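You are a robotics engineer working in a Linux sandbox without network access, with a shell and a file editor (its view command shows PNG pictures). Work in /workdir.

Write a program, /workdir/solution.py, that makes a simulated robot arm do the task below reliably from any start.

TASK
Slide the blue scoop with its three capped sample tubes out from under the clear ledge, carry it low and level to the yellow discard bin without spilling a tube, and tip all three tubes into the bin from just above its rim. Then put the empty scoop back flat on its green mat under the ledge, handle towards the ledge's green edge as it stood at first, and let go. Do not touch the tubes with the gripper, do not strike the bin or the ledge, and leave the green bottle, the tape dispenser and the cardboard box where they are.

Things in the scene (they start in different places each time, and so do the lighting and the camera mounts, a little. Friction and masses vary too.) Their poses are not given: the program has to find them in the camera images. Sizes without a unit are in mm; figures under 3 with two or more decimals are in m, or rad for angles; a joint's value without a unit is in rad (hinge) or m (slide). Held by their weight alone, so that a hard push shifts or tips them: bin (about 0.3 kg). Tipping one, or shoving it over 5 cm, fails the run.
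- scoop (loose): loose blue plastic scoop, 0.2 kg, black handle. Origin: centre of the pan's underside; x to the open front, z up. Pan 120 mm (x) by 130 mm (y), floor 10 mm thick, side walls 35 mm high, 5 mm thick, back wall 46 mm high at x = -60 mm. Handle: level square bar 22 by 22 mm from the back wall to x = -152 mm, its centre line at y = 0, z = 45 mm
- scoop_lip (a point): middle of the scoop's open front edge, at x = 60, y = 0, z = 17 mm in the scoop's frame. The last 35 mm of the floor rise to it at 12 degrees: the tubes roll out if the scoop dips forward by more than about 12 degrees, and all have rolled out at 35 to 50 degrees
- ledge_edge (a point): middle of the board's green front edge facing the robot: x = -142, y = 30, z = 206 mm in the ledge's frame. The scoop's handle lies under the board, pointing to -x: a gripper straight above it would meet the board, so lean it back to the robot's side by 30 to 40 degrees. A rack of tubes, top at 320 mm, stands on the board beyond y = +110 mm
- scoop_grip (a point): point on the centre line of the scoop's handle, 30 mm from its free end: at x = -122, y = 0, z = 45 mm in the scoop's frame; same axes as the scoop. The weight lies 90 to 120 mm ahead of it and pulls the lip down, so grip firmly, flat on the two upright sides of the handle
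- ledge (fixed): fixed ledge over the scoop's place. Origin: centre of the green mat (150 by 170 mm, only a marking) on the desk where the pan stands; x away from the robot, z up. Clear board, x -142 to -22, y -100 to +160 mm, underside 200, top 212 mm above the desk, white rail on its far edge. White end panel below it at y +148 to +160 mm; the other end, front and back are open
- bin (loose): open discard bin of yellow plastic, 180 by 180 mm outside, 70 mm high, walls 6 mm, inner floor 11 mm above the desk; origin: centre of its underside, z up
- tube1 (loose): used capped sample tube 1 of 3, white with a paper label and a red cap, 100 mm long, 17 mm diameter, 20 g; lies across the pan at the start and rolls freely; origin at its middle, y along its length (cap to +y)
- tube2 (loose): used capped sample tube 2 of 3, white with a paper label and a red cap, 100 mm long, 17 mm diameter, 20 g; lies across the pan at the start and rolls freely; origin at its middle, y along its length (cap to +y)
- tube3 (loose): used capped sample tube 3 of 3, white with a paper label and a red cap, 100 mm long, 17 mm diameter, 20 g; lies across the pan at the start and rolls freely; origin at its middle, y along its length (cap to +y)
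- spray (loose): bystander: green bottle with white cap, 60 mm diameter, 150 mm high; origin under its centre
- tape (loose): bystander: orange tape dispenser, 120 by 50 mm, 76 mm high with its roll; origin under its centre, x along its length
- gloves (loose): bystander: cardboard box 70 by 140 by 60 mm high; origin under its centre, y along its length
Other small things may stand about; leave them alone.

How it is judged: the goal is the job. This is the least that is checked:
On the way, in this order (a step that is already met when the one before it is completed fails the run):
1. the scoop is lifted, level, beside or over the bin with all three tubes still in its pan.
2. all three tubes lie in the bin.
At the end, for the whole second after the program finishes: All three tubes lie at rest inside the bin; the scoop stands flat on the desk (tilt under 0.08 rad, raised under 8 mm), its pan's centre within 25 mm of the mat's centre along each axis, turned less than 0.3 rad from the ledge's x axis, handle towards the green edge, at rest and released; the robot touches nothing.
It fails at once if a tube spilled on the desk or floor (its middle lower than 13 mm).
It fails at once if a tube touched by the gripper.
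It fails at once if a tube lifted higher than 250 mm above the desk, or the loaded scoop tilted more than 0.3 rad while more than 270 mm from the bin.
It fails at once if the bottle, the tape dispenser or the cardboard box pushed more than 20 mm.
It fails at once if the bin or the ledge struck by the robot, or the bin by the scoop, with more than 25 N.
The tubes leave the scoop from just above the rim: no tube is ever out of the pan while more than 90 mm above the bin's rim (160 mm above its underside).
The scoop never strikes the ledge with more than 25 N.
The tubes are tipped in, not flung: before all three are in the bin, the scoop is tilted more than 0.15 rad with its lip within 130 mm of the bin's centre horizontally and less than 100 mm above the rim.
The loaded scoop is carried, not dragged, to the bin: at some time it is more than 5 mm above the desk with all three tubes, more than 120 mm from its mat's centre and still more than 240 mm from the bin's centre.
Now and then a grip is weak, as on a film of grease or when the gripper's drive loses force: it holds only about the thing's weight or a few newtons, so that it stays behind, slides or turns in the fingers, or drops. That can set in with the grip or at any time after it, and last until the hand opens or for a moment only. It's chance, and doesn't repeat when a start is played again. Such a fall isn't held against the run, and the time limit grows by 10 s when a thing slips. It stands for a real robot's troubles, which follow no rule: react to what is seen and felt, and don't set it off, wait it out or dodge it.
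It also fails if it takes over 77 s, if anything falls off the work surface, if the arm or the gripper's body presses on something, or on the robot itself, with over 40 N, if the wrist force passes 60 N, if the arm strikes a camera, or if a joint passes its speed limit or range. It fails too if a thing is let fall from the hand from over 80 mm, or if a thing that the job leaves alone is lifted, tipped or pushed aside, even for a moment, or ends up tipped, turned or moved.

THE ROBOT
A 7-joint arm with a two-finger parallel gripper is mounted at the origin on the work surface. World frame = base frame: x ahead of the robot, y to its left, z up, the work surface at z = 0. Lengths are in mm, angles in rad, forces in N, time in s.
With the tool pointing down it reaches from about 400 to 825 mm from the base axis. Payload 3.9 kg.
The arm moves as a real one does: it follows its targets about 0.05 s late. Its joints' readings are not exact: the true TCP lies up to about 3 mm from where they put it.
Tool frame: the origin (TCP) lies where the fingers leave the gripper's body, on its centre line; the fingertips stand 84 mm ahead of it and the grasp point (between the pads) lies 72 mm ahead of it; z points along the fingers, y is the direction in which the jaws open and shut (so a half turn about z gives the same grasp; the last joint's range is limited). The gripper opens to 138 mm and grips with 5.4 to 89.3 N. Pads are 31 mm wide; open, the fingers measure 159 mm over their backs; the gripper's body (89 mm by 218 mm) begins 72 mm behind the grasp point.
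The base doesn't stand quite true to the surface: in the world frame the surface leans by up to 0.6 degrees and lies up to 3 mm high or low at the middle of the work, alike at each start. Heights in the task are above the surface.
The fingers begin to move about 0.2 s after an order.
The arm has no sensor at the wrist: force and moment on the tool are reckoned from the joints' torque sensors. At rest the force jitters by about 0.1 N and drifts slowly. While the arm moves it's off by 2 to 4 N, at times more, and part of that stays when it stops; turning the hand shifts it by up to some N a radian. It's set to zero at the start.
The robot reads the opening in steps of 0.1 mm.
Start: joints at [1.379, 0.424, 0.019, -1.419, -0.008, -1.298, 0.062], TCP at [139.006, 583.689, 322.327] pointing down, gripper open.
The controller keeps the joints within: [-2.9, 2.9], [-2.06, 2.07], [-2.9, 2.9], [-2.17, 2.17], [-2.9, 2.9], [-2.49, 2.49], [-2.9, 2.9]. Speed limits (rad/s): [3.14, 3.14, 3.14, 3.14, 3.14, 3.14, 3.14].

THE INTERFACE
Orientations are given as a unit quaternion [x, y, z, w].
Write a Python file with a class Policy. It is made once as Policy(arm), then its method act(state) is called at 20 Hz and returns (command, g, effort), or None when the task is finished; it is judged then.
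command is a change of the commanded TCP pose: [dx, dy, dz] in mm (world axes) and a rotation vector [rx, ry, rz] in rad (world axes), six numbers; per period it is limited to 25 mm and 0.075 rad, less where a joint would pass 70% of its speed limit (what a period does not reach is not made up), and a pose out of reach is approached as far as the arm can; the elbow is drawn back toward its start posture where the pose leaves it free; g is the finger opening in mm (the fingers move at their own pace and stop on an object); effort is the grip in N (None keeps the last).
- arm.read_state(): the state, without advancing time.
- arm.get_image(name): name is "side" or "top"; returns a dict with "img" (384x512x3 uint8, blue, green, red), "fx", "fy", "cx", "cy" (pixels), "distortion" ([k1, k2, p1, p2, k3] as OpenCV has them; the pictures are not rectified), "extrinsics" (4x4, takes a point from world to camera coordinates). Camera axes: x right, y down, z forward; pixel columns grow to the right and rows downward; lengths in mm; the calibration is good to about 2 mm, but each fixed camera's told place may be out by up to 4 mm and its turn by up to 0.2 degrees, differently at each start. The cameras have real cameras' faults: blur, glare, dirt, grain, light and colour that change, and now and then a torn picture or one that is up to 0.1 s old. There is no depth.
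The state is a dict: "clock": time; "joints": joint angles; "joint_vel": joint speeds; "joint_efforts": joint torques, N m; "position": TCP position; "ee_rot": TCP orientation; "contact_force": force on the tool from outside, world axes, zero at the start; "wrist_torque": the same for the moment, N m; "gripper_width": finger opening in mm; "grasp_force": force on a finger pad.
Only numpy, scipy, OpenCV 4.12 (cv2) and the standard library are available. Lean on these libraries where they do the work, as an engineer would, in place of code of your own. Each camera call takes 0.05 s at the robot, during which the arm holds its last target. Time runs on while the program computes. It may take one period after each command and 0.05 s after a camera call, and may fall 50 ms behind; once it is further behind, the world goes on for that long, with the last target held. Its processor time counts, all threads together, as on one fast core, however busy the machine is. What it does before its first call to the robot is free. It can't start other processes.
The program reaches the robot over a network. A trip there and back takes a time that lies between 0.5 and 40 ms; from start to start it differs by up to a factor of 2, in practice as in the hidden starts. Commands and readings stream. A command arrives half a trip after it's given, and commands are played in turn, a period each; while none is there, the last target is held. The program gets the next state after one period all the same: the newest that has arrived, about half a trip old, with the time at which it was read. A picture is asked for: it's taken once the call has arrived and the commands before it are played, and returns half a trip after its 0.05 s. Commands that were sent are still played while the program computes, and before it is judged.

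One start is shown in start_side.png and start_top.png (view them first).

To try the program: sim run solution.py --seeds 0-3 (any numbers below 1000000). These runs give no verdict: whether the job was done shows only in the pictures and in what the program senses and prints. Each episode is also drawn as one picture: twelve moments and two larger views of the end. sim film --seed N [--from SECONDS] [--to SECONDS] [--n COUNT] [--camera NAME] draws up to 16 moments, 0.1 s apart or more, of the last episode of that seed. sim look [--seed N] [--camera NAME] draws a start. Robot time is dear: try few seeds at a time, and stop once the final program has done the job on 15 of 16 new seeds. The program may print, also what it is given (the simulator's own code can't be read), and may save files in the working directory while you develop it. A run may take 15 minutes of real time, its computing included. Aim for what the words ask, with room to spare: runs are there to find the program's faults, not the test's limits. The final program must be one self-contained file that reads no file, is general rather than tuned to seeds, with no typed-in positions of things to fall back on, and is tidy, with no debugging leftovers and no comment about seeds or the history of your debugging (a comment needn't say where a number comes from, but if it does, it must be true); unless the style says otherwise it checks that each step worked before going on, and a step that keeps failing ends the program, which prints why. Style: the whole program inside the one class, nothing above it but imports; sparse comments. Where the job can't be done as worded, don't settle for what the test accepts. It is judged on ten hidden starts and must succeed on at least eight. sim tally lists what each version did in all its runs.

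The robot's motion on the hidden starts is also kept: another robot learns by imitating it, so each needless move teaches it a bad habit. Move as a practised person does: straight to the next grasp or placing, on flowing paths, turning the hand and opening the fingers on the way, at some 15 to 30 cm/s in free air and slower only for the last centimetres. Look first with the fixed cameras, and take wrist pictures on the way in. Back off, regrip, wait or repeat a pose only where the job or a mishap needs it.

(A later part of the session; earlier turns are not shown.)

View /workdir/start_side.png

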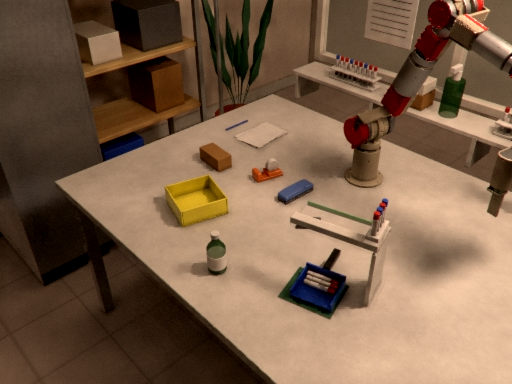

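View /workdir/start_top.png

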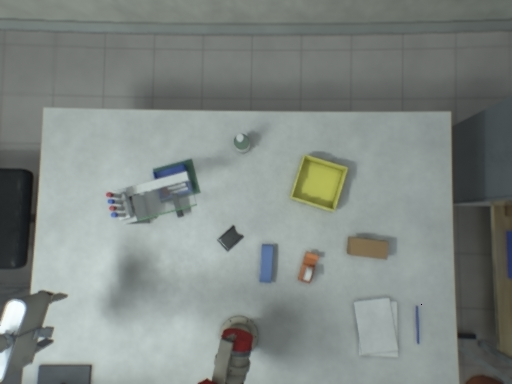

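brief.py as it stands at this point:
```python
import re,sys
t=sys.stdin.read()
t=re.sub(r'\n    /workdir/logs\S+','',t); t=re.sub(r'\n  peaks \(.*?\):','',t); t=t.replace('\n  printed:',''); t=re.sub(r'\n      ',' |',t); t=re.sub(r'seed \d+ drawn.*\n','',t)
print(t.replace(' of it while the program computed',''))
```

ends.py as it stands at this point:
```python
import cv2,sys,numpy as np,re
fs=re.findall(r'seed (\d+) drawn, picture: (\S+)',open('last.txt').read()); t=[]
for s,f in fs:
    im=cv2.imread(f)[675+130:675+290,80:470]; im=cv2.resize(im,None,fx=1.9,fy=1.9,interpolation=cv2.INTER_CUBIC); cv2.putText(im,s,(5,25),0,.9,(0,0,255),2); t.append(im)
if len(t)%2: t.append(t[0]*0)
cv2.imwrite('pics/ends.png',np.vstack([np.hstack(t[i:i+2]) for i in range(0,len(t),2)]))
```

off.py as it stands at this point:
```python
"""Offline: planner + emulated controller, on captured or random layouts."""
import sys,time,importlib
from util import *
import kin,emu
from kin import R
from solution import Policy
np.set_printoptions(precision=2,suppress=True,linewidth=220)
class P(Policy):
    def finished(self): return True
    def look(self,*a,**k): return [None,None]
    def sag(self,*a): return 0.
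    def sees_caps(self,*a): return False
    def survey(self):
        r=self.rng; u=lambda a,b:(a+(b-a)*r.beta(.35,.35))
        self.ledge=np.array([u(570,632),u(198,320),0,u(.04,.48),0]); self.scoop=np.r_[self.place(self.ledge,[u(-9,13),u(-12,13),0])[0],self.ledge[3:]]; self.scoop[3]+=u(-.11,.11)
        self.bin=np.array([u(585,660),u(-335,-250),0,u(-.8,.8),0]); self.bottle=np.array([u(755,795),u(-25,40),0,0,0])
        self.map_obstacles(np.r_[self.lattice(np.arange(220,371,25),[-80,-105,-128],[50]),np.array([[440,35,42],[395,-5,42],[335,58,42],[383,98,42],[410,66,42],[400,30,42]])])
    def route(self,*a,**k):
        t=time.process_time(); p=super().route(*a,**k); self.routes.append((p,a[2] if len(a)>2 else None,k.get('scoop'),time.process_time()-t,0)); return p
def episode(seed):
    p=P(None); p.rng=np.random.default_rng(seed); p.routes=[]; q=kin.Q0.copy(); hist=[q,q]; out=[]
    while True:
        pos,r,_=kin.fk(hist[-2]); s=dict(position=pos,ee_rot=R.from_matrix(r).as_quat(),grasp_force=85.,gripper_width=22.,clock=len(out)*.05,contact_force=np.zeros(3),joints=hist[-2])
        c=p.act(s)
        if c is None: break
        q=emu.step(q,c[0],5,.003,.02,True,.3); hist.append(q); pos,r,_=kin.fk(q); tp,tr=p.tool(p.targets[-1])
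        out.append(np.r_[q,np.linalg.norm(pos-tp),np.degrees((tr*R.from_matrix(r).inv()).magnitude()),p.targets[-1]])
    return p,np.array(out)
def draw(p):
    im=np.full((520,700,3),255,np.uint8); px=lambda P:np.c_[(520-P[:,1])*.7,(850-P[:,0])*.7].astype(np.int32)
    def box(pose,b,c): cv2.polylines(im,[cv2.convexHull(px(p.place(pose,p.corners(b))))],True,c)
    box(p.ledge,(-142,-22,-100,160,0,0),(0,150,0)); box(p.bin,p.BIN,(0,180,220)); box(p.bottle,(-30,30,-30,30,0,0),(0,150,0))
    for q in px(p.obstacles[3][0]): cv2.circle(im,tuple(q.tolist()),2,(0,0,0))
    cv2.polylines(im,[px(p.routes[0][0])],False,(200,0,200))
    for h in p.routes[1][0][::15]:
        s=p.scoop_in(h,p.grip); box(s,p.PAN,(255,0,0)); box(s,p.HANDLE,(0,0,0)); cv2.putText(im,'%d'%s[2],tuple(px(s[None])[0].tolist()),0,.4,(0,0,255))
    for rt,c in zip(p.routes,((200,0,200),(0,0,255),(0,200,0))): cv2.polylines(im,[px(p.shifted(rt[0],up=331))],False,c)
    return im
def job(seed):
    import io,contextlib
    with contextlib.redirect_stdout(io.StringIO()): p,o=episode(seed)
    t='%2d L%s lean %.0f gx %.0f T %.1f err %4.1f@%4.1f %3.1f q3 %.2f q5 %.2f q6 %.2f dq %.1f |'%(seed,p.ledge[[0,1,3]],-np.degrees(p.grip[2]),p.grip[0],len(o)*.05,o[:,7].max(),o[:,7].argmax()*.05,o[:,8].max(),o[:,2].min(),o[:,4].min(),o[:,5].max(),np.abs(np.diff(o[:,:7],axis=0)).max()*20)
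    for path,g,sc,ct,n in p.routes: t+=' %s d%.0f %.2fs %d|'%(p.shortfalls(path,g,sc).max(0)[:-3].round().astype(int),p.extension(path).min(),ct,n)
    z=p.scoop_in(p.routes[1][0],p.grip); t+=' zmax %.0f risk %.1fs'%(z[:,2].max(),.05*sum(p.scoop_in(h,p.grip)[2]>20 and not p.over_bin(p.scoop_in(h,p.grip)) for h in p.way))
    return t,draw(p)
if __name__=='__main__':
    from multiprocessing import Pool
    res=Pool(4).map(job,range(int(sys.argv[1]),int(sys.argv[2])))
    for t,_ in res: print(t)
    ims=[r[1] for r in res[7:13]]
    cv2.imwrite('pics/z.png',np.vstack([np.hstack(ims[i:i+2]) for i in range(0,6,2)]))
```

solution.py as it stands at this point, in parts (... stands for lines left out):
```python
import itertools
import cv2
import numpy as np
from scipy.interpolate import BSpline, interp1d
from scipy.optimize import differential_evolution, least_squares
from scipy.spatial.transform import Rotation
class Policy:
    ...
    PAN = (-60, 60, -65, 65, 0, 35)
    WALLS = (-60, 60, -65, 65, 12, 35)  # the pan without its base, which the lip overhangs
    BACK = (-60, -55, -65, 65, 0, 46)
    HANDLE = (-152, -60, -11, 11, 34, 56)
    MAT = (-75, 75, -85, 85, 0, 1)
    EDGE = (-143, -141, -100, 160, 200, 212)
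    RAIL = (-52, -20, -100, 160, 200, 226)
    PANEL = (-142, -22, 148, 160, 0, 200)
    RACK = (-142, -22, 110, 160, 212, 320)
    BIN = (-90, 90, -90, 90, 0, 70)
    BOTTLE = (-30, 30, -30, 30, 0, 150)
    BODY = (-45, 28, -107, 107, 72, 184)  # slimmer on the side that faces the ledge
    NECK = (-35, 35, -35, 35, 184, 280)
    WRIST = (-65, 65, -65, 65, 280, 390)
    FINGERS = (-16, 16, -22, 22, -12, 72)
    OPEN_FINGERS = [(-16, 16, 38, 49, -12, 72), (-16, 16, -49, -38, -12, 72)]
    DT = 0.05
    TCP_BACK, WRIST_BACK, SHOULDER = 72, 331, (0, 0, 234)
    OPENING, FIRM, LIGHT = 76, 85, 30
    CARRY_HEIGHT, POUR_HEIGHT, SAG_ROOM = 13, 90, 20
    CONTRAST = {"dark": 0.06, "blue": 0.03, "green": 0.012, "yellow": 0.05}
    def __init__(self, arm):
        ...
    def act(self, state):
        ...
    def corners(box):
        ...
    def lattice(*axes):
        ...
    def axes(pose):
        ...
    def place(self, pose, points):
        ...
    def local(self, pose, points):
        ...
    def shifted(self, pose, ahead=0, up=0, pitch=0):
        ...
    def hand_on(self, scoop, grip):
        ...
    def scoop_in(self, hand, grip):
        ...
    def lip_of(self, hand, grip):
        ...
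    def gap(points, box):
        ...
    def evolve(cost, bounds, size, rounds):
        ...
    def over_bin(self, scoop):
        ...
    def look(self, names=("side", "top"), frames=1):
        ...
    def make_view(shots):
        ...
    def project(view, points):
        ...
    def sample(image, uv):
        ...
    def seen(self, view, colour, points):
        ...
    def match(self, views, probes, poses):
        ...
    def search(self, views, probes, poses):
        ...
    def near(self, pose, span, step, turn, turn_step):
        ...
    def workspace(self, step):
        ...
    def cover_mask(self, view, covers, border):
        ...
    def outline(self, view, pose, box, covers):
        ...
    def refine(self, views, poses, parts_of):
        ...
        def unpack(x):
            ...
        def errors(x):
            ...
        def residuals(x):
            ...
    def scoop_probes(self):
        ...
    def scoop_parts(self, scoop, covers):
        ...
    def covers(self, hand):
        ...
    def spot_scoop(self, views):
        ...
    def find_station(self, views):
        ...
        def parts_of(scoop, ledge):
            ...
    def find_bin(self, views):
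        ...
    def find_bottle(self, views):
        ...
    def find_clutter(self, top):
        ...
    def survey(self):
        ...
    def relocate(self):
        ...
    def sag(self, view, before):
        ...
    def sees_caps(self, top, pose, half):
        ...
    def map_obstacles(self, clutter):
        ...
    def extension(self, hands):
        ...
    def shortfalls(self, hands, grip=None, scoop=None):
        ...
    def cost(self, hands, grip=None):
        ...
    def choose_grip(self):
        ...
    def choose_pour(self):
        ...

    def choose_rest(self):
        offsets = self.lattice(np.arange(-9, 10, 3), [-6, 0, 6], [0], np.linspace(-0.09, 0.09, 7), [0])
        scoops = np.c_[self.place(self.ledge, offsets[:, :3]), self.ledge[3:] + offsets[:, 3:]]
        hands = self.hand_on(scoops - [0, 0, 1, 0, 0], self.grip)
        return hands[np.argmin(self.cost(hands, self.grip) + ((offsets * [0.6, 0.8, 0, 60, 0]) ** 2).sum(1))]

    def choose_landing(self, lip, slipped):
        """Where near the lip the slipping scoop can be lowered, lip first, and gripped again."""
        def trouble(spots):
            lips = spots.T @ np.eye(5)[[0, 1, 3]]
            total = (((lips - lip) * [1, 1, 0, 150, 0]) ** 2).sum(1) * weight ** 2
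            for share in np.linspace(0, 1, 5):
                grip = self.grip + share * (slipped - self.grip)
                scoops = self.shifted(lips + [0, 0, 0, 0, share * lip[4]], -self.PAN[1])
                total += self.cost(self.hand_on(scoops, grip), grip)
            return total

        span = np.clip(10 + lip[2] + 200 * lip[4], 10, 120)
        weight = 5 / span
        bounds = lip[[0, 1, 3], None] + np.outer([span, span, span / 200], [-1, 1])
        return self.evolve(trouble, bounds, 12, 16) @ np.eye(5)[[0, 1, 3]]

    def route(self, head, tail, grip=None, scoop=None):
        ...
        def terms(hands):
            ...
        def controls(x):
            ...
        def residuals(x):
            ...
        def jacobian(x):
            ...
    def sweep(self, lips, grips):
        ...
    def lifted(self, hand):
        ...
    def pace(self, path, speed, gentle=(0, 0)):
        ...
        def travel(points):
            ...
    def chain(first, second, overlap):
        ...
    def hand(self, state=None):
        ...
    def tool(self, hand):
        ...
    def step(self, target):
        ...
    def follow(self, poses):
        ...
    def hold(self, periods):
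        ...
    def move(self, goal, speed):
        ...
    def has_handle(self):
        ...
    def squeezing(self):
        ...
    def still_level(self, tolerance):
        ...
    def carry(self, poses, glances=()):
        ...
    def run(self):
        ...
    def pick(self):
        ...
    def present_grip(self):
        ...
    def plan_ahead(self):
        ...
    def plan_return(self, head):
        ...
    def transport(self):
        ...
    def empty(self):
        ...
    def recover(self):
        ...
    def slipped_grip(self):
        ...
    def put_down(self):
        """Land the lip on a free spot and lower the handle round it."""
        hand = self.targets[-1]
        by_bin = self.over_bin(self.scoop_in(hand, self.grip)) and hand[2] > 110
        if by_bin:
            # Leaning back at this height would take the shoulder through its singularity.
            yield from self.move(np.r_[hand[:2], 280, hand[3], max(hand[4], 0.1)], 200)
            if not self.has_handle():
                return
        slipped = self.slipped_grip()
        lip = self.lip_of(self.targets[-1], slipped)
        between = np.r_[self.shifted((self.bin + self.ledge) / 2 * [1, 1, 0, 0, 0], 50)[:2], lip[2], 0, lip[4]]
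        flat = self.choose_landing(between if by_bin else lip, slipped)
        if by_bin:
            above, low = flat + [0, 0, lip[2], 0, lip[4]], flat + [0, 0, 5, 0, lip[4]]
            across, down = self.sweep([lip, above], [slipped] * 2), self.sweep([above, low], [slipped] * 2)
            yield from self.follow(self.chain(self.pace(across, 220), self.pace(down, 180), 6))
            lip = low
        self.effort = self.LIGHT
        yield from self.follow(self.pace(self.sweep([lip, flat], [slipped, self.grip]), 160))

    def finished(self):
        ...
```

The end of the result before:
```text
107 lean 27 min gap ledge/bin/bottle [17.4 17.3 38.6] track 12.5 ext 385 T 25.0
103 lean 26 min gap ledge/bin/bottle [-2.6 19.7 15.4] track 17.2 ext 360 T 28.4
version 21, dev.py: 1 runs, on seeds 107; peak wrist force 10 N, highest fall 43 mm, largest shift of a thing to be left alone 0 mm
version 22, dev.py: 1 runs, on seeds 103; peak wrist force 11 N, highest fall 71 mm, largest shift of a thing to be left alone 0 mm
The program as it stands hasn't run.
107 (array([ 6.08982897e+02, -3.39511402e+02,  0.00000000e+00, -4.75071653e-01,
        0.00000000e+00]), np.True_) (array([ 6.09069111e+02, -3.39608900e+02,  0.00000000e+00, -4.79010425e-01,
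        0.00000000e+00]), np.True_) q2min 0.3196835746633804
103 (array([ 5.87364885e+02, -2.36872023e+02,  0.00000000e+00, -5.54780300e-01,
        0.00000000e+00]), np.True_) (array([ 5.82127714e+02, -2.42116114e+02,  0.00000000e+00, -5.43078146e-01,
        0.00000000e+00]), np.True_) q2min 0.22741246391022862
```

```bash
cd /workdir && export OMP_NUM_THREADS=1; python3 - <<'P'
import pickle,numpy as np
from solution import Policy
np.set_printoptions(precision=2,suppress=True,linewidth=220)
p=Policy(None)
log,pics,sc=pickle.load(open('logs/s103.pkl','rb')); p.__dict__.update(sc)
for l in log[250::4]:
    st=l[0]; h=p.hand(st)
    g=lambda h:[[round(float(p.gap(p.local(h,pts),b))) for b in (p.BODY,p.NECK,p.WRIST,p.FINGERS)] for pts,m in p.obstacles[:1]]
    if st['clock']<27: print('%.1f'%st['clock'],h,g(h),g(l[1]),np.array(st['contact_force']).round(0),'w',st['gripper_width'],'ext %.0f'%p.extension(h))
P
```

```text
13.8 [438.25 -80.91 161.73  -0.8   -0.45] [[51, 163, 197, 139]] [[43, 167, 201, 131]] [-3. -3. -3.] w 22.637999999999998 ext 408
13.9 [438.66 -80.12 177.63  -0.8   -0.37] [[53, 176, 216, 140]] [[56, 186, 230, 135]] [-5. -1. -5.] w 22.343999999999998 ext 436
14.2 [439.66 -79.03 200.81  -0.8   -0.26] [[68, 199, 249, 143]] [[81, 212, 268, 138]] [-4. -2. -5.] w 22.197 ext 477
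14.3 [440.3  -77.8  225.56  -0.81  -0.14] [[93, 224, 288, 144]] [[106, 239, 309, 140]] [-6.  0. -3.] w 22.05 ext 521
14.6 [441.45 -77.82 252.5   -0.81  -0.03] [[119, 252, 323, 146]] [[128, 261, 335, 144]] [-3. -2. -3.] w 22.05 ext 563
14.8 [443.42 -81.9  270.38  -0.82   0.05] [[139, 272, 345, 153]] [[142, 275, 351, 148]] [-4. -2. -5.] w 22.05 ext 592
14.9 [444.29 -79.31 279.22  -0.81   0.09] [[147, 280, 356, 154]] [[146, 279, 355, 149]] [-5. -3. -3.] w 22.05 ext 606
15.4 [447.69 -71.8  280.35  -0.78   0.1 ] [[145, 278, 355, 147]] [[145, 278, 355, 147]] [-5. -4. -5.] w 22.05 ext 610
15.6 [450.52 -66.68 280.66  -0.74   0.1 ] [[143, 275, 353, 142]] [[141, 273, 352, 139]] [-5. -3. -4.] w 22.05 ext 613
15.8 [459.08 -57.05 281.62  -0.65   0.1 ] [[139, 271, 351, 132]] [[135, 266, 347, 126]] [-3. -4. -4.] w 22.05 ext 619
16.0 [472.1  -42.84 284.23  -0.52   0.09] [[136, 265, 348, 119]] [[130, 258, 342, 110]] [-4. -3. -3.] w 22.05 ext 630
16.2 [486.82 -27.03 283.89  -0.37   0.09] [[131, 257, 340, 104]] [[126, 251, 335, 96]] [-3. -3. -3.] w 22.05 ext 642
16.4 [502.07 -11.61 283.38  -0.22   0.1 ] [[128, 251, 333, 91]] [[123, 246, 328, 84]] [-4. -4. -3.] w 22.05 ext 654
16.6 [517.79   3.66 282.92  -0.08   0.1 ] [[126, 246, 327, 78]] [[123, 242, 323, 71]] [-3. -3. -4.] w 22.05 ext 667
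16.8 [534.03  18.91 282.53   0.07   0.1 ] [[126, 243, 322, 67]] [[123, 239, 319, 62]] [-3. -3. -4.] w 22.05 ext 681
17.0 [551.    32.06 282.3    0.21   0.1 ] [[125, 240, 320, 61]] [[123, 236, 317, 57]] [-3. -5. -5.] w 22.637999999999998 ext 695
17.2 [568.83  43.73 282.85   0.36   0.1 ] [[126, 239, 319, 60]] [[123, 235, 308, 52]] [-1. -6. -2.] w 23.961 ext 711
17.4 [584.77  56.94 282.69   0.48   0.1 ] [[126, 237, 309, 55]] [[123, 234, 300, 49]] [-0. -4. -3.] w 26.900999999999996 ext 725
17.6 [594.46  63.36 281.9    0.56   0.1 ] [[125, 236, 304, 54]] [[121, 231, 294, 45]] [-2. -8. -0.] w 27.93 ext 733
17.8 [597.13  88.99 271.91   0.62   0.1 ] [[115, 226, 281, 34]] [[108, 219, 284, 34]] [-1.  1. -4.] w 22.343999999999998 ext 732
18.0 [599.27  79.97 254.27   0.61   0.1 ] [[97, 208, 273, 24]] [[84, 195, 266, 23]] [-0. -0. -2.] w 22.05 ext 723
18.2 [598.24  75.94 225.9    0.61   0.1 ] [[69, 180, 255, 22]] [[58, 169, 248, 22]] [-1. -2. -3.] w 22.05 ext 710
18.4 [597.48  74.41 203.78   0.6    0.1 ] [[47, 158, 241, 22]] [[43, 153, 238, 22]] [-0. -2. -3.] w 22.05 ext 700
18.6 [596.79  72.8  197.67   0.6    0.1 ] [[41, 151, 237, 23]] [[39, 149, 235, 22]] [-1. -3. 12.] w 22.05 ext 697
18.8 [596.83  72.9  195.44   0.6    0.1 ] [[39, 149, 236, 23]] [[38, 149, 235, 22]] [-1. -3. 12.] w 22.05 ext 695
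19.0 [593.27  70.49 190.18   0.6    0.09] [[34, 144, 233, 24]] [[37, 148, 235, 24]] [-1. -1. 11.] w 22.05 ext 687
19.2 [582.12  62.81 187.82   0.6    0.06] [[33, 144, 234, 26]] [[34, 146, 236, 28]] [ 0. -1. 11.] w 22.05 ext 666
19.4 [563.69  49.97 182.51   0.6    0.01] [[28, 141, 236, 31]] [[27, 140, 235, 31]] [-2. -2.  7.] w 22.05 ext 635
19.6 [546.16  38.13 173.58   0.6   -0.04] [[20, 134, 228, 34]] [[18, 132, 226, 34]] [-1. -4.  2.] w 22.05 ext 600
19.8 [530.11  32.36 161.74   0.6   -0.1 ] [[11, 124, 218, 33]] [[17, 124, 218, 37]] [ 0. -3.  0.] w 22.197 ext 564
20.0 [514.91  21.49 148.97   0.6   -0.16] [[14, 118, 211, 38]] [[19, 119, 210, 45]] [-1. -1.  0.] w 22.05 ext 530
20.2 [501.16  10.65 134.1    0.61  -0.22] [[28, 117, 204, 52]] [[37, 120, 203, 59]] [-1. -2. -2.] w 22.05 ext 497
20.4 [489.21   1.95 118.16   0.6   -0.27] [[47, 119, 199, 69]] [[54, 119, 199, 75]] [ 0. -2. -2.] w 22.05 ext 466
20.6 [480.91  -3.67 103.94   0.6   -0.32] [[63, 120, 198, 84]] [[68, 121, 198, 88]] [-0. -2. -2.] w 22.05 ext 441
20.8 [476.82  -6.38  95.64   0.61  -0.35] [[74, 124, 199, 93]] [[78, 124, 197, 97]] [-1. -1. -1.] w 22.05 ext 425
21.0 [473.78  -8.7   87.99   0.61  -0.38] [[82, 126, 198, 101]] [[85, 126, 195, 104]] [-1. -1. -0.] w 22.05 ext 415
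21.2 [471.69 -10.42  81.82   0.61  -0.39] [[88, 129, 197, 107]] [[90, 128, 195, 110]] [-0. -1. -1.] w 22.05 ext 407
21.4 [470.38 -12.03  76.01   0.61  -0.41] [[93, 131, 196, 112]] [[96, 131, 194, 115]] [-1. -3. -2.] w 22.05 ext 400
21.6 [468.62 -13.15  70.49   0.61  -0.42] [[99, 133, 196, 117]] [[101, 133, 194, 120]] [-1. -3. -3.] w 22.05 ext 394
21.8 [467.17 -14.32  65.1    0.61  -0.44] [[104, 135, 195, 122]] [[106, 135, 194, 125]] [-2. -4. -2.] w 22.05 ext 388
22.0 [466.29 -16.39  59.61   0.61  -0.45] [[109, 138, 195, 128]] [[111, 138, 194, 130]] [-2. -3. -2.] w 22.05 ext 383
22.2 [464.78 -17.35  54.25   0.61  -0.46] [[114, 140, 195, 133]] [[116, 141, 194, 135]] [-2. -3. -1.] w 22.05 ext 377
22.4 [463.3  -18.03  48.86   0.6   -0.47] [[119, 143, 195, 138]] [[120, 144, 195, 139]] [-4. -2. -1.] w 22.05 ext 372
22.6 [462.27 -18.56  45.2    0.6   -0.48] [[122, 145, 195, 141]] [[123, 145, 195, 142]] [-4. -2.  2.] w 22.05 ext 367
22.8 [462.35 -17.61  43.17   0.59  -0.49] [[123, 146, 195, 142]] [[124, 146, 195, 143]] [-2. -3.  2.] w 22.05 ext 364
23.0 [462.18 -17.02  42.7    0.59  -0.49] [[123, 145, 195, 142]] [[124, 146, 195, 143]] [-3. -3.  3.] w 21.903 ext 363
23.2 [461.08 -15.08  42.16   0.59  -0.49] [[123, 145, 194, 142]] [[124, 146, 195, 143]] [-2. -1. -2.] w 34.839 ext 361
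23.7 [461.06 -15.59  42.26   0.59  -0.49] [[123, 145, 194, 142]] [[123, 146, 195, 143]] [-1. -1. -2.] w 75.999 ext 361
23.9 [459.12 -15.18  41.62   0.59  -0.48] [[124, 145, 193, 143]] [[122, 143, 193, 141]] [-2. -1. -2.] w 75.999 ext 361
24.1 [456.53 -12.81  41.16   0.59  -0.47] [[123, 142, 191, 142]] [[120, 140, 191, 138]] [-2. -1. -2.] w 75.999 ext 361
24.3 [458.15 -10.9   44.76   0.59  -0.46] [[119, 139, 190, 137]] [[118, 138, 190, 136]] [-3. -1. -3.] w 75.999 ext 364
24.5 [458.46  -8.99  46.44   0.59  -0.46] [[116, 137, 189, 135]] [[118, 138, 189, 136]] [-3. -1. -3.] w 75.999 ext 366
24.7 [458.6   -9.51  46.64   0.59  -0.46] [[116, 137, 189, 135]] [[118, 138, 189, 136]] [-3. -2. -3.] w 50.861999999999995 ext 366
25.1 [458.64 -10.08  46.68   0.58  -0.46] [[116, 137, 189, 135]] [[117, 138, 190, 136]] [-2. -2. -1.] w 21.755999999999997 ext 365
25.2 [457.76 -11.52  47.55   0.59  -0.45] [[117, 139, 191, 136]] [[114, 137, 192, 132]] [-2. -1. -3.] w 21.755999999999997 ext 366
25.4 [460.56  -8.81  54.64   0.58  -0.45] [[111, 136, 192, 128]] [[103, 129, 189, 120]] [-2. -3. -5.] w 21.755999999999997 ext 370
25.6 [468.97   6.84  61.53   0.58  -0.46] [[94, 121, 185, 110]] [[82, 109, 177, 99]] [-2. -1. -4.] w 21.755999999999997 ext 376
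25.9 [481.93  32.4   65.64   0.57  -0.46] [[70, 99, 172, 87]] [[57, 85, 162, 79]] [-0. -3. -4.] w 21.755999999999997 ext 384
26.1 [490.28  67.42  67.42   0.55  -0.46] [[46, 76, 158, 70]] [[38, 64, 148, 69]] [-2. -1. -1.] w 21.755999999999997 ext 387
26.2 [492.17 106.95  66.83   0.51  -0.46] [[27, 58, 143, 63]] [[26, 53, 123, 68]] [-1. -2. -4.] w 21.755999999999997 ext 386
26.4 [487.65 145.23  65.6    0.49  -0.47] [[16, 49, 104, 63]] [[20, 46, 92, 69]] [-1. -2. -3.] w 21.755999999999997 ext 386
26.6 [480.44 175.16  61.93   0.48  -0.46] [[12, 42, 75, 67]] [[18, 39, 72, 73]] [-2. -2. -4.] w 21.755999999999997 ext 386
26.9 [479.7  178.94  54.66   0.44  -0.46] [[16, 36, 67, 74]] [[20, 34, 64, 80]] [-2. -3. -4.] w 21.755999999999997 ext 384
```

```bash
cd /workdir && export OMP_NUM_THREADS=1 OPENBLAS_NUM_THREADS=1; cp solution.py v22.py; python3 - <<'P'
s=open('solution.py').read()
i=s.index('    def choose_landing'); j=s.index('    def route')
s=s[:i]+'''    def choose_landing(self, lip, aim, slipped):
        """Where near the aim the slipping scoop can be brought, lowered lip first, and gripped again."""
        def trouble(spots):
            flat = spots.T @ np.eye(5)[[0, 1, 3]]
            above, low = flat + lip * [0, 0, 1, 0, 1], flat + lip * [0, 0, 0, 0, 1]
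            stages = [(lips, slipped) for lips in ((lip + above) / 2, above, (above + low) / 2)]
            stages += [(flat + t * (low - flat), self.grip + t * (slipped - self.grip)) for t in np.linspace(0, 1, 5)]
            total = (((flat - aim) * [1, 1, 0, 150, 0]) ** 2).sum(1) * (5 / span) ** 2
            return total + sum(self.cost(self.hand_on(self.shifted(lips, -self.PAN[1]), grip), grip)
                               for lips, grip in stages)

        span = np.clip(10 + lip[2] + 200 * lip[4], 10, 120)
        bounds = aim[[0, 1, 3], None] + np.outer([span, span, span / 200], [-1, 1])
        return self.evolve(trouble, bounds, 12, 16) @ np.eye(5)[[0, 1, 3]]

'''+s[j:]
a='''        between = np.r_[self.shifted((self.bin + self.ledge) / 2 * [1, 1, 0, 0, 0], 50)[:2], lip[2], 0, lip[4]]
        flat = self.choose_landing(between if by_bin else lip, slipped)
'''
b='''        between = self.shifted((self.bin + self.ledge) / 2 * [1, 1, 0, 0, 0], 50)
        flat = self.choose_landing(lip, between if by_bin else lip, slipped)
'''
assert a in s; s=s.replace(a,b)
open('solution.py','w').write(s)
P
cat > land3.py <<'P'
import sys,numpy as np,time
if sys.argv[1]=='old':
    import v22; sys.modules['solution']=v22
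import off
from multiprocessing import Pool
mode=sys.argv[2]
class Q(off.P):
    rec=None
    def sag(self,view,h):
        s=self.scoop_in(h,self.grip)
        if not hasattr(self,'hit') and ((mode=='tip' and s[4]>.5) or (mode=='level' and s[4]<.5 and s[2]>70) or (mode=='low' and 15<s[2]<40)): self.hit=1; return .5
        return 0.
    def slipped_grip(self): return self.grip-[0,0,self.rng.uniform(.05,.15 if mode=='low' else .6)]
    def choose_landing(self,*a):
        t=time.process_time(); self.flat=super().choose_landing(*a); self.ct=time.process_time()-t; self.sl=a[-1]; self.g0=self.grip.copy(); self.rec=[]; return self.flat
    def step(self,t):
        if self.rec is not None and self.opening==0 and not hasattr(self,'over'):
            s=self.scoop_in(t,self.sl)
            if self.lip_of(t,self.sl)[2]>0: self.rec.append([self.gap(self.local(s,pts),self.PAN) for pts,m in self.obstacles])
        return super().step(t)
    def relocate(self): self.over=1; return self.shifted(self.flat,-60)
off.P=Q
def job(seed):
    import io,contextlib
    with contextlib.redirect_stdout(io.StringIO()) as f: p,o=off.episode(seed)
    if not hasattr(p,'ct'): return [np.nan]*11
    H=o[:,9:]; g=[min(p.gap(p.local(H,pts),b).min() for b in (p.BODY,p.NECK,p.WRIST,p.FINGERS)) for pts,m in p.obstacles]; r=np.min(p.rec or [[99]*4],0)
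    return g[0],g[1],r[0],r[1],r[2]-30,r[3],o[260:,1].min(),o[:,7].max(),p.ct,len(o)*.05,'Stop' in f.getvalue()
r=np.array(Pool(4).map(job,range(48)),float); r=r[~np.isnan(r[:,0])]; print(sys.argv[1:],len(r)); 
for n,c in zip(('hand-ledge','hand-bin','pan-ledge','pan-bin','pan-bottle','pan-clutter','q2min','err','cpu','T','stop'),r.T): print('  ',n,np.percentile(c,[0,3,6,25,50,75,97,100]).round(2))
P
for a in "old level" "new level" "new tip" "old low" "new low"; do python3 land3.py $a; done
```

```text
['old', 'level'] 48
   hand-ledge [ 4.52 10.16 13.31 15.96 17.14 18.37 19.58 19.68]
   hand-bin [ 21.54  25.53  31.49  52.71  63.28  73.67 112.1  114.93]
   pan-ledge [ 33.53  45.81  53.53  87.79 138.67 175.33 203.05 206.41]
   pan-bin [19.24 20.88 21.07 24.92 35.27 41.35 54.52 65.55]
   pan-bottle [ 27.85  30.36  33.41  69.44  80.06  85.    88.82 102.76]
   pan-clutter [ 58.26  70.61  81.88 109.56 123.3  133.81 158.91 177.77]
   q2min [0.21 0.23 0.23 0.27 0.28 0.3  0.32 0.33]
   err [0.01 0.01 0.01 0.01 0.01 0.01 1.48 2.89]
   cpu [0.14 0.14 0.15 0.15 0.15 0.15 0.16 0.16]
   T [23.5  23.52 23.63 24.4  25.18 25.65 26.7  27.3 ]
   stop [0. 0. 0. 0. 0. 0. 0. 0.]
['new', 'level'] 48
   hand-ledge [ 4.52 10.16 13.31 15.96 17.14 18.37 19.58 19.68]
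   hand-bin [ 22.93  25.74  30.45  51.86  63.02  72.44 112.76 114.93]
   pan-ledge [ 43.92  48.32  56.64  82.27 136.03 176.89 207.53 210.76]
   pan-bin [19.25 20.68 21.22 25.09 34.21 43.73 53.27 65.57]
   pan-bottle [ 24.92  29.83  32.49  73.12  80.62  84.98  96.73 109.5 ]
   pan-clutter [ 49.41  63.13  75.31 111.09 124.42 137.16 159.   178.29]
   q2min [0.21 0.22 0.23 0.26 0.28 0.29 0.32 0.33]
   err [0.01 0.01 0.01 0.01 0.01 0.01 1.48 2.89]
   cpu [0.23 0.23 0.23 0.24 0.24 0.24 0.24 0.24]
   T [23.5  23.55 23.67 24.38 25.18 25.66 26.72 27.3 ]
   stop [0. 0. 0. 0. 0. 0. 0. 0.]
['new', 'tip'] 48
   hand-ledge [ 4.52 10.16 13.31 15.96 17.14 18.37 19.58 19.68]
   hand-bin [ 23.4   24.34  26.18  50.38  66.57  78.95 111.45 114.93]
   pan-ledge [ 41.77  49.01  50.56  76.34 122.39 170.05 197.04 199.29]
   pan-bin [14.54 16.36 18.24 19.89 22.37 24.65 36.51 40.4 ]
   pan-bottle [ 27.65  28.9   30.24  84.    90.59  93.6  122.49 129.06]
   pan-clutter [ 63.41  68.55  74.34 105.21 120.1  136.51 183.75 209.53]
   q2min [0.23 0.23 0.24 0.27 0.28 0.3  0.36 0.37]
   err [0.01 0.01 0.01 0.01 0.01 0.01 1.48 2.89]
   cpu [0.23 0.23 0.23 0.23 0.24 0.24 0.24 0.24]
   T [21.55 21.65 21.73 22.4  23.   23.41 24.7  25.3 ]
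   stop [0. 0. 0. 0. 0. 0. 0. 0.]
['old', 'low'] 46
   hand-ledge [ 9.78 14.11 14.92 16.13 17.48 18.25 19.49 19.68]
   hand-bin [ 73.54  80.72  84.65  91.65 102.62 108.47 115.32 116.68]
   pan-ledge [ 99.    99.    99.    99.   150.9  161.99 177.71 189.62]
   pan-bin [ 99.    99.    99.    99.   132.75 163.05 193.41 230.8 ]
   pan-bottle [31.02 31.25 31.9  44.46 64.98 69.   82.24 91.28]
   pan-clutter [ 68.99  97.11  99.    99.   117.54 131.23 148.46 153.92]
   q2min [0.13 0.14 0.15 0.17 0.19 0.2  0.23 0.25]
   err [0.01 0.01 0.01 0.01 0.01 0.01 1.6  2.89]
   cpu [0.15 0.15 0.15 0.15 0.15 0.15 0.16 0.16]
   T [17.85 18.07 18.14 18.61 19.18 19.55 20.03 20.75]
   stop [0. 0. 0. 0. 0. 0. 0. 0.]
['new', 'low'] 46
   hand-ledge [ 9.78 14.11 14.92 16.13 17.48 18.23 19.49 19.68]
   hand-bin [ 73.54  80.31  84.7   91.21 102.6  108.46 114.47 114.74]
   pan-ledge [ 99.    99.    99.    99.   150.91 161.99 177.67 189.63]
   pan-bin [ 99.    99.    99.    99.   132.82 163.04 193.3  230.73]
   pan-bottle [31.04 31.26 31.9  44.17 64.83 69.   82.24 91.25]
   pan-clutter [ 68.98  97.13  99.    99.   117.54 131.23 148.43 153.93]
   q2min [0.13 0.14 0.15 0.17 0.19 0.2  0.23 0.25]
   err [0.01 0.01 0.01 0.01 0.01 0.01 1.6  2.89]
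   cpu [0.24 0.24 0.24 0.24 0.24 0.24 0.25 0.25]
   T [17.85 18.07 18.14 18.66 19.15 19.59 20.07 20.75]
   stop [0. 0. 0. 0. 0. 0. 0. 0.]
```

```bash
cd /workdir && export OMP_NUM_THREADS=1 OPENBLAS_NUM_THREADS=1; python3 - <<'P'
import pickle,numpy as np
import solution,v22
np.set_printoptions(precision=2,suppress=True,linewidth=220)
log,pics,sc=pickle.load(open('logs/s103.pkl','rb'))
l=next(l for l in log if l[0]['clock']>15)
for M in (v22,solution):
  for dip in (0,.3,.64,.85):
    p=M.Policy(None); p.__dict__.update(sc); p.grip=l[4]; p.loaded=False; sl=p.grip-[0,0,dip]; lip=p.lip_of(l[1],sl)
    bt=p.shifted((p.bin+p.ledge)/2*[1,1,0,0,0],50)
    flat=p.choose_landing(np.r_[bt[:2],lip[2],0,lip[4]],sl) if M is v22 else p.choose_landing(lip,bt,sl)
    above=flat+lip*[0,0,1,0,1]; low=flat+lip*[0,0,0,0,1]
    H=np.r_[p.sweep([lip,above],[sl]*2),p.sweep([above,low],[sl]*2),p.sweep([low,flat],[sl,p.grip])]; G=np.r_[[sl]*80,np.linspace(sl,p.grip,40)]
    S=p.scoop_in(H,G)
    print(M.__name__,dip,flat,'pan',np.array([p.gap(p.local(S,pts),p.PAN).min() for pts,m in p.obstacles]),'hand',np.array([min(p.gap(p.local(H,pts),b).min() for b in (p.BODY,p.NECK,p.WRIST,p.FINGERS)) for pts,m in p.obstacles]),'ext %.0f'%p.extension(H).min())
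P
sed -i 's/u(585,660),u(-335,-250)/u(580,660),u(-340,-230)/' off.py; sed -i 's/else .6)\]/else .85)]/' land3.py; python3 land3.py old level;  python3 land3.py new level
```

```text
v22 0 [618.31  40.86   0.     0.6    0.  ] pan [ 25.27  30.22  94.66 160.21] hand [ 21.57  33.03 223.38  47.75] ext 382
v22 0.3 [597.85  29.19   0.     0.59   0.  ] pan [ 28.9   20.71 110.76 133.42] hand [ 22.88  43.39 217.75  43.29] ext 367
v22 0.64 [615.47  87.44   0.     0.6    0.  ] pan [-11.44  37.45  83.69  75.6 ] hand [ 11.3   54.24 151.84  61.71] ext 364
v22 0.85 [615.1   80.36   0.     0.6    0.  ] pan [-11.33  45.65  81.24  54.8 ] hand [ 15.66  51.45 128.2   58.73] ext 366
solution 0 [619.91  36.38   0.     0.56   0.  ] pan [ 28.94  27.52  97.15 161.19] hand [ 18.77  38.65 227.47  48.17] ext 374
solution 0.3 [601.74  28.63   0.     0.58   0.  ] pan [ 30.08  19.99 108.15 133.42] hand [ 19.75  43.3  215.38  43.3 ] ext 367
solution 0.64 [ 756.03 -102.85    0.     -0.36    0.  ] pan [96.39 20.07 60.86 75.6 ] hand [ -7.62  43.84 112.26 119.61] ext 448
solution 0.85 [586.1   13.43   0.     0.59   0.  ] pan [ 29.95  13.93 120.4   54.8 ] hand [ 33.42  44.83 145.47  36.07] ext 364
['old', 'level'] 48
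   hand-ledge [ 4.6  10.16 13.24 15.8  17.02 18.3  19.55 19.68]
   hand-bin [ 20.7   21.88  22.27  49.2   59.89  75.46 109.   116.86]
   pan-ledge [  7.33  19.08  31.52  72.22 134.22 179.48 205.37 218.86]
   pan-bin [19.43 19.94 20.65 23.07 31.2  41.06 54.36 65.09]
   pan-bottle [ 28.86  30.63  32.63  64.    84.36  88.05  96.57 100.17]
   pan-clutter [ 41.86  57.84  67.5   89.96 118.06 130.83 153.05 182.44]
   q2min [0.22 0.23 0.23 0.26 0.27 0.29 0.32 0.33]
   err [0.01 0.01 0.01 0.01 0.01 0.01 1.48 2.92]
   cpu [0.14 0.15 0.15 0.15 0.15 0.15 0.16 0.16]
   T [23.55 23.71 23.8  24.49 25.33 25.85 26.95 27.2 ]
   stop [0. 0. 0. 0. 0. 0. 0. 0.]
['new', 'level'] 48
   hand-ledge [ 4.6  10.16 13.24 15.8  17.02 18.3  19.61 19.68]
   hand-bin [ 22.62  23.94  24.98  46.1   62.01  75.39 107.17 109.47]
   pan-ledge [ 32.42  34.11  43.91  75.12 127.72 178.24 197.18 202.03]
   pan-bin [13.52 19.42 20.65 23.13 30.4  41.77 55.72 65.06]
   pan-bottle [ 29.39  31.28  32.43  69.76  85.68  92.22  99.2  103.47]
   pan-clutter [ 41.86  50.88  60.09  89.69 116.49 129.65 152.36 183.49]
   q2min [0.22 0.22 0.23 0.26 0.27 0.29 0.32 0.33]
   err [0.01 0.01 0.01 0.01 0.01 0.01 1.48 2.92]
   cpu [0.23 0.23 0.23 0.23 0.24 0.24 0.24 0.24]
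   T [23.55 23.72 23.79 24.51 25.45 25.9  26.9  27.25]
   stop [0. 0. 0. 0. 0. 0. 0. 0.]
```

```bash
cd /workdir && export OMP_NUM_THREADS=1 OPENBLAS_NUM_THREADS=1; cat > l103.py <<'P'
import pickle,numpy as np,time,sys
import solution
np.set_printoptions(precision=2,suppress=True,linewidth=220)
log,pics,sc=pickle.load(open('logs/s103.pkl','rb'))
l=next(l for l in log if l[0]['clock']>15)
for size,rounds in eval(sys.argv[1]):
  class P(solution.Policy):
    def evolve(self,c,b,s,r):
        x=super().evolve(c,b,size,rounds); self.c=c(x[:,None])[0]; return x
  for dip in np.arange(0,.9,.11):
    p=P(None); p.__dict__.update(sc); p.grip=l[4]; p.loaded=False; sl=p.grip-[0,0,dip]; lip=p.lip_of(l[1],sl)
    bt=p.shifted((p.bin+p.ledge)/2*[1,1,0,0,0],50); t=time.process_time()
    flat=p.choose_landing(lip,bt,sl); t=time.process_time()-t
    above=flat+lip*[0,0,1,0,1]; low=flat+lip*[0,0,0,0,1]
    H=np.r_[p.sweep([lip,above],[sl]*2),p.sweep([above,low],[sl]*2),p.sweep([low,flat],[sl,p.grip])]; G=np.r_[[sl]*80,np.linspace(sl,p.grip,40)]
    S=p.scoop_in(H,G)
    print(size,rounds,'%.2f'%dip,flat[[0,1,3]],'cost %.0f t %.2f'%(p.c,t),'pan',np.array([p.gap(p.local(S,pts),p.PAN).min() for pts,m in p.obstacles]).round(),'hand',np.array([min(p.gap(p.local(H,pts),b).min() for b in (p.BODY,p.NECK,p.WRIST,p.FINGERS)) for pts,m in p.obstacles]).round(),'ext %.0f'%p.extension(H).min())
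P
python3 l103.py "[(12,16),(24,24)]"
```

```text
12 16 0.00 [619.91  36.38   0.56] cost 22 t 0.24 pan [ 29.  28.  97. 161.] hand [ 19.  39. 227.  48.] ext 374
12 16 0.11 [604.64  30.35   0.57] cost 30 t 0.24 pan [ 29.  21. 110. 145.] hand [ 23.  44. 232.  44.] ext 367
12 16 0.22 [610.02  31.26   0.58] cost 69 t 0.25 pan [ 31.  21. 101. 146.] hand [ 19.  39. 217.  44.] ext 373
12 16 0.33 [600.35  28.54   0.59] cost 38 t 0.24 pan [ 30.  19. 108. 128.] hand [ 20.  42. 212.  43.] ext 369
12 16 0.44 [598.83  23.62   0.55] cost 84 t 0.24 pan [ 31.  19. 111. 109.] hand [ 22.  48. 199.  43.] ext 360
12 16 0.55 [753.   -95.34  -0.21] cost 366 t 0.25 pan [100.  16.  59.  90.] hand [ 12.  26. 113. 126.] ext 432
12 16 0.66 [756.1  -94.47  -0.18] cost 359 t 0.25 pan [95. 14. 58. 73.] hand [ 21.  20. 113. 132.] ext 433
12 16 0.77 [743.18 -93.15  -0.2 ] cost 544 t 0.24 pan [90. 10. 59. 60.] hand [ 16.  23. 115. 119.] ext 422
12 16 0.88 [577.77  15.11   0.6 ] cost 124 t 0.24 pan [ 25.  19. 127.  53.] hand [ 33.  49. 148.  29.] ext 360
24 24 0.00 [618.27  37.32   0.56] cost 20 t 0.55 pan [ 27.  28.  98. 160.] hand [ 20.  40. 228.  48.] ext 373
24 24 0.11 [606.43  30.35   0.55] cost 24 t 0.55 pan [ 29.  22. 109. 147.] hand [ 20.  46. 232.  44.] ext 364
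24 24 0.22 [607.12  30.59   0.55] cost 24 t 0.55 pan [ 30.  22. 106. 146.] hand [ 20.  46. 221.  44.] ext 364
24 24 0.33 [599.55  27.45   0.57] cost 28 t 0.55 pan [ 30.  20. 110. 128.] hand [ 20.  45. 213.  43.] ext 364
24 24 0.44 [594.91  25.95   0.58] cost 31 t 0.55 pan [ 29.  20. 112. 109.] hand [ 24.  46. 201.  43.] ext 364
24 24 0.55 [590.38  23.74   0.59] cost 41 t 0.55 pan [ 27.  20. 115.  90.] hand [ 27.  47. 188.  42.] ext 363
24 24 0.66 [757.05 -94.42  -0.19] cost 324 t 0.56 pan [95. 16. 58. 73.] hand [ 16.  24. 112. 131.] ext 435
24 24 0.77 [583.6   19.13   0.6 ] cost 73 t 0.55 pan [ 26.  19. 120.  60.] hand [ 32.  48. 160.  35.] ext 362
24 24 0.88 [721.65 -86.45  -0.22] cost 941 t 0.55 pan [85.  8. 57. 53.] hand [  9.  29. 113.  97.] ext 401
```

```bash
cd /workdir && sed -i 's/self.evolve(trouble, bounds, 12, 16)/self.evolve(trouble, bounds, 24, 24)/' solution.py && awk 'length>120{print FNR": "length}' solution.py; sim run solution.py --seeds 200-207 | tee last.txt | python3 brief.py | cut -c1-400; cp last.txt final_a.txt; python3 ends.py; sim tally | tail -1
```

View /workdir/pics/ends.png

```text
seed 200: ran (22.99 s, 1.28 s) {'wrist_N': 10.66, 'joint_speed': 0.43}
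    The grip failed; taking the scoop afresh.
    Done: the scoop is empty and on its mat, and there are tubes in the bin.
seed 201: ran (21.3 s, 0.62 s) {'wrist_N': 5.01, 'joint_speed': 0.55}
    The grip failed; taking the scoop afresh.
    Done: the scoop is empty and on its mat, and there are tubes in the bin.
seed 202: ran (18.7 s, 0.63 s) {'wrist_N': 7.26, 'joint_speed': 0.63}
    Done: the scoop is empty and on its mat, and there are tubes in the bin.
seed 203: ran (18.69 s, 0.59 s) {'wrist_N': 5.85, 'joint_speed': 0.53}
    Done: the scoop is empty and on its mat, and there are tubes in the bin.
seed 204: ran (19.01 s, 0.54 s) {'wrist_N': 5.95, 'joint_speed': 0.41}
    Done: the scoop is empty and on its mat, and there are tubes in the bin.
seed 205: ran (19.1 s, 0.67 s) {'wrist_N': 7.12, 'joint_speed': 0.67}
    Done: the scoop is empty and on its mat, and there are tubes in the bin.
seed 206: ran (21.17 s, 0.59 s) {'wrist_N': 4.39, 'joint_speed': 0.43}
    The grip failed; taking the scoop afresh.
    Done: the scoop is empty and on its mat, and there are tubes in the bin.
seed 207: ran (23.58 s, 1.32 s) {'wrist_N': 6.34, 'joint_speed': 0.65}
    The grip failed; taking the scoop afresh.
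    Done: the scoop is empty and on its mat, and there are tubes in the bin.
8 run

version 23, solution.py as it stands: 8 runs, on seeds 200-207; peak wrist force 11 N, highest fall 71 mm, largest shift of a thing to be left alone 0 mm
```

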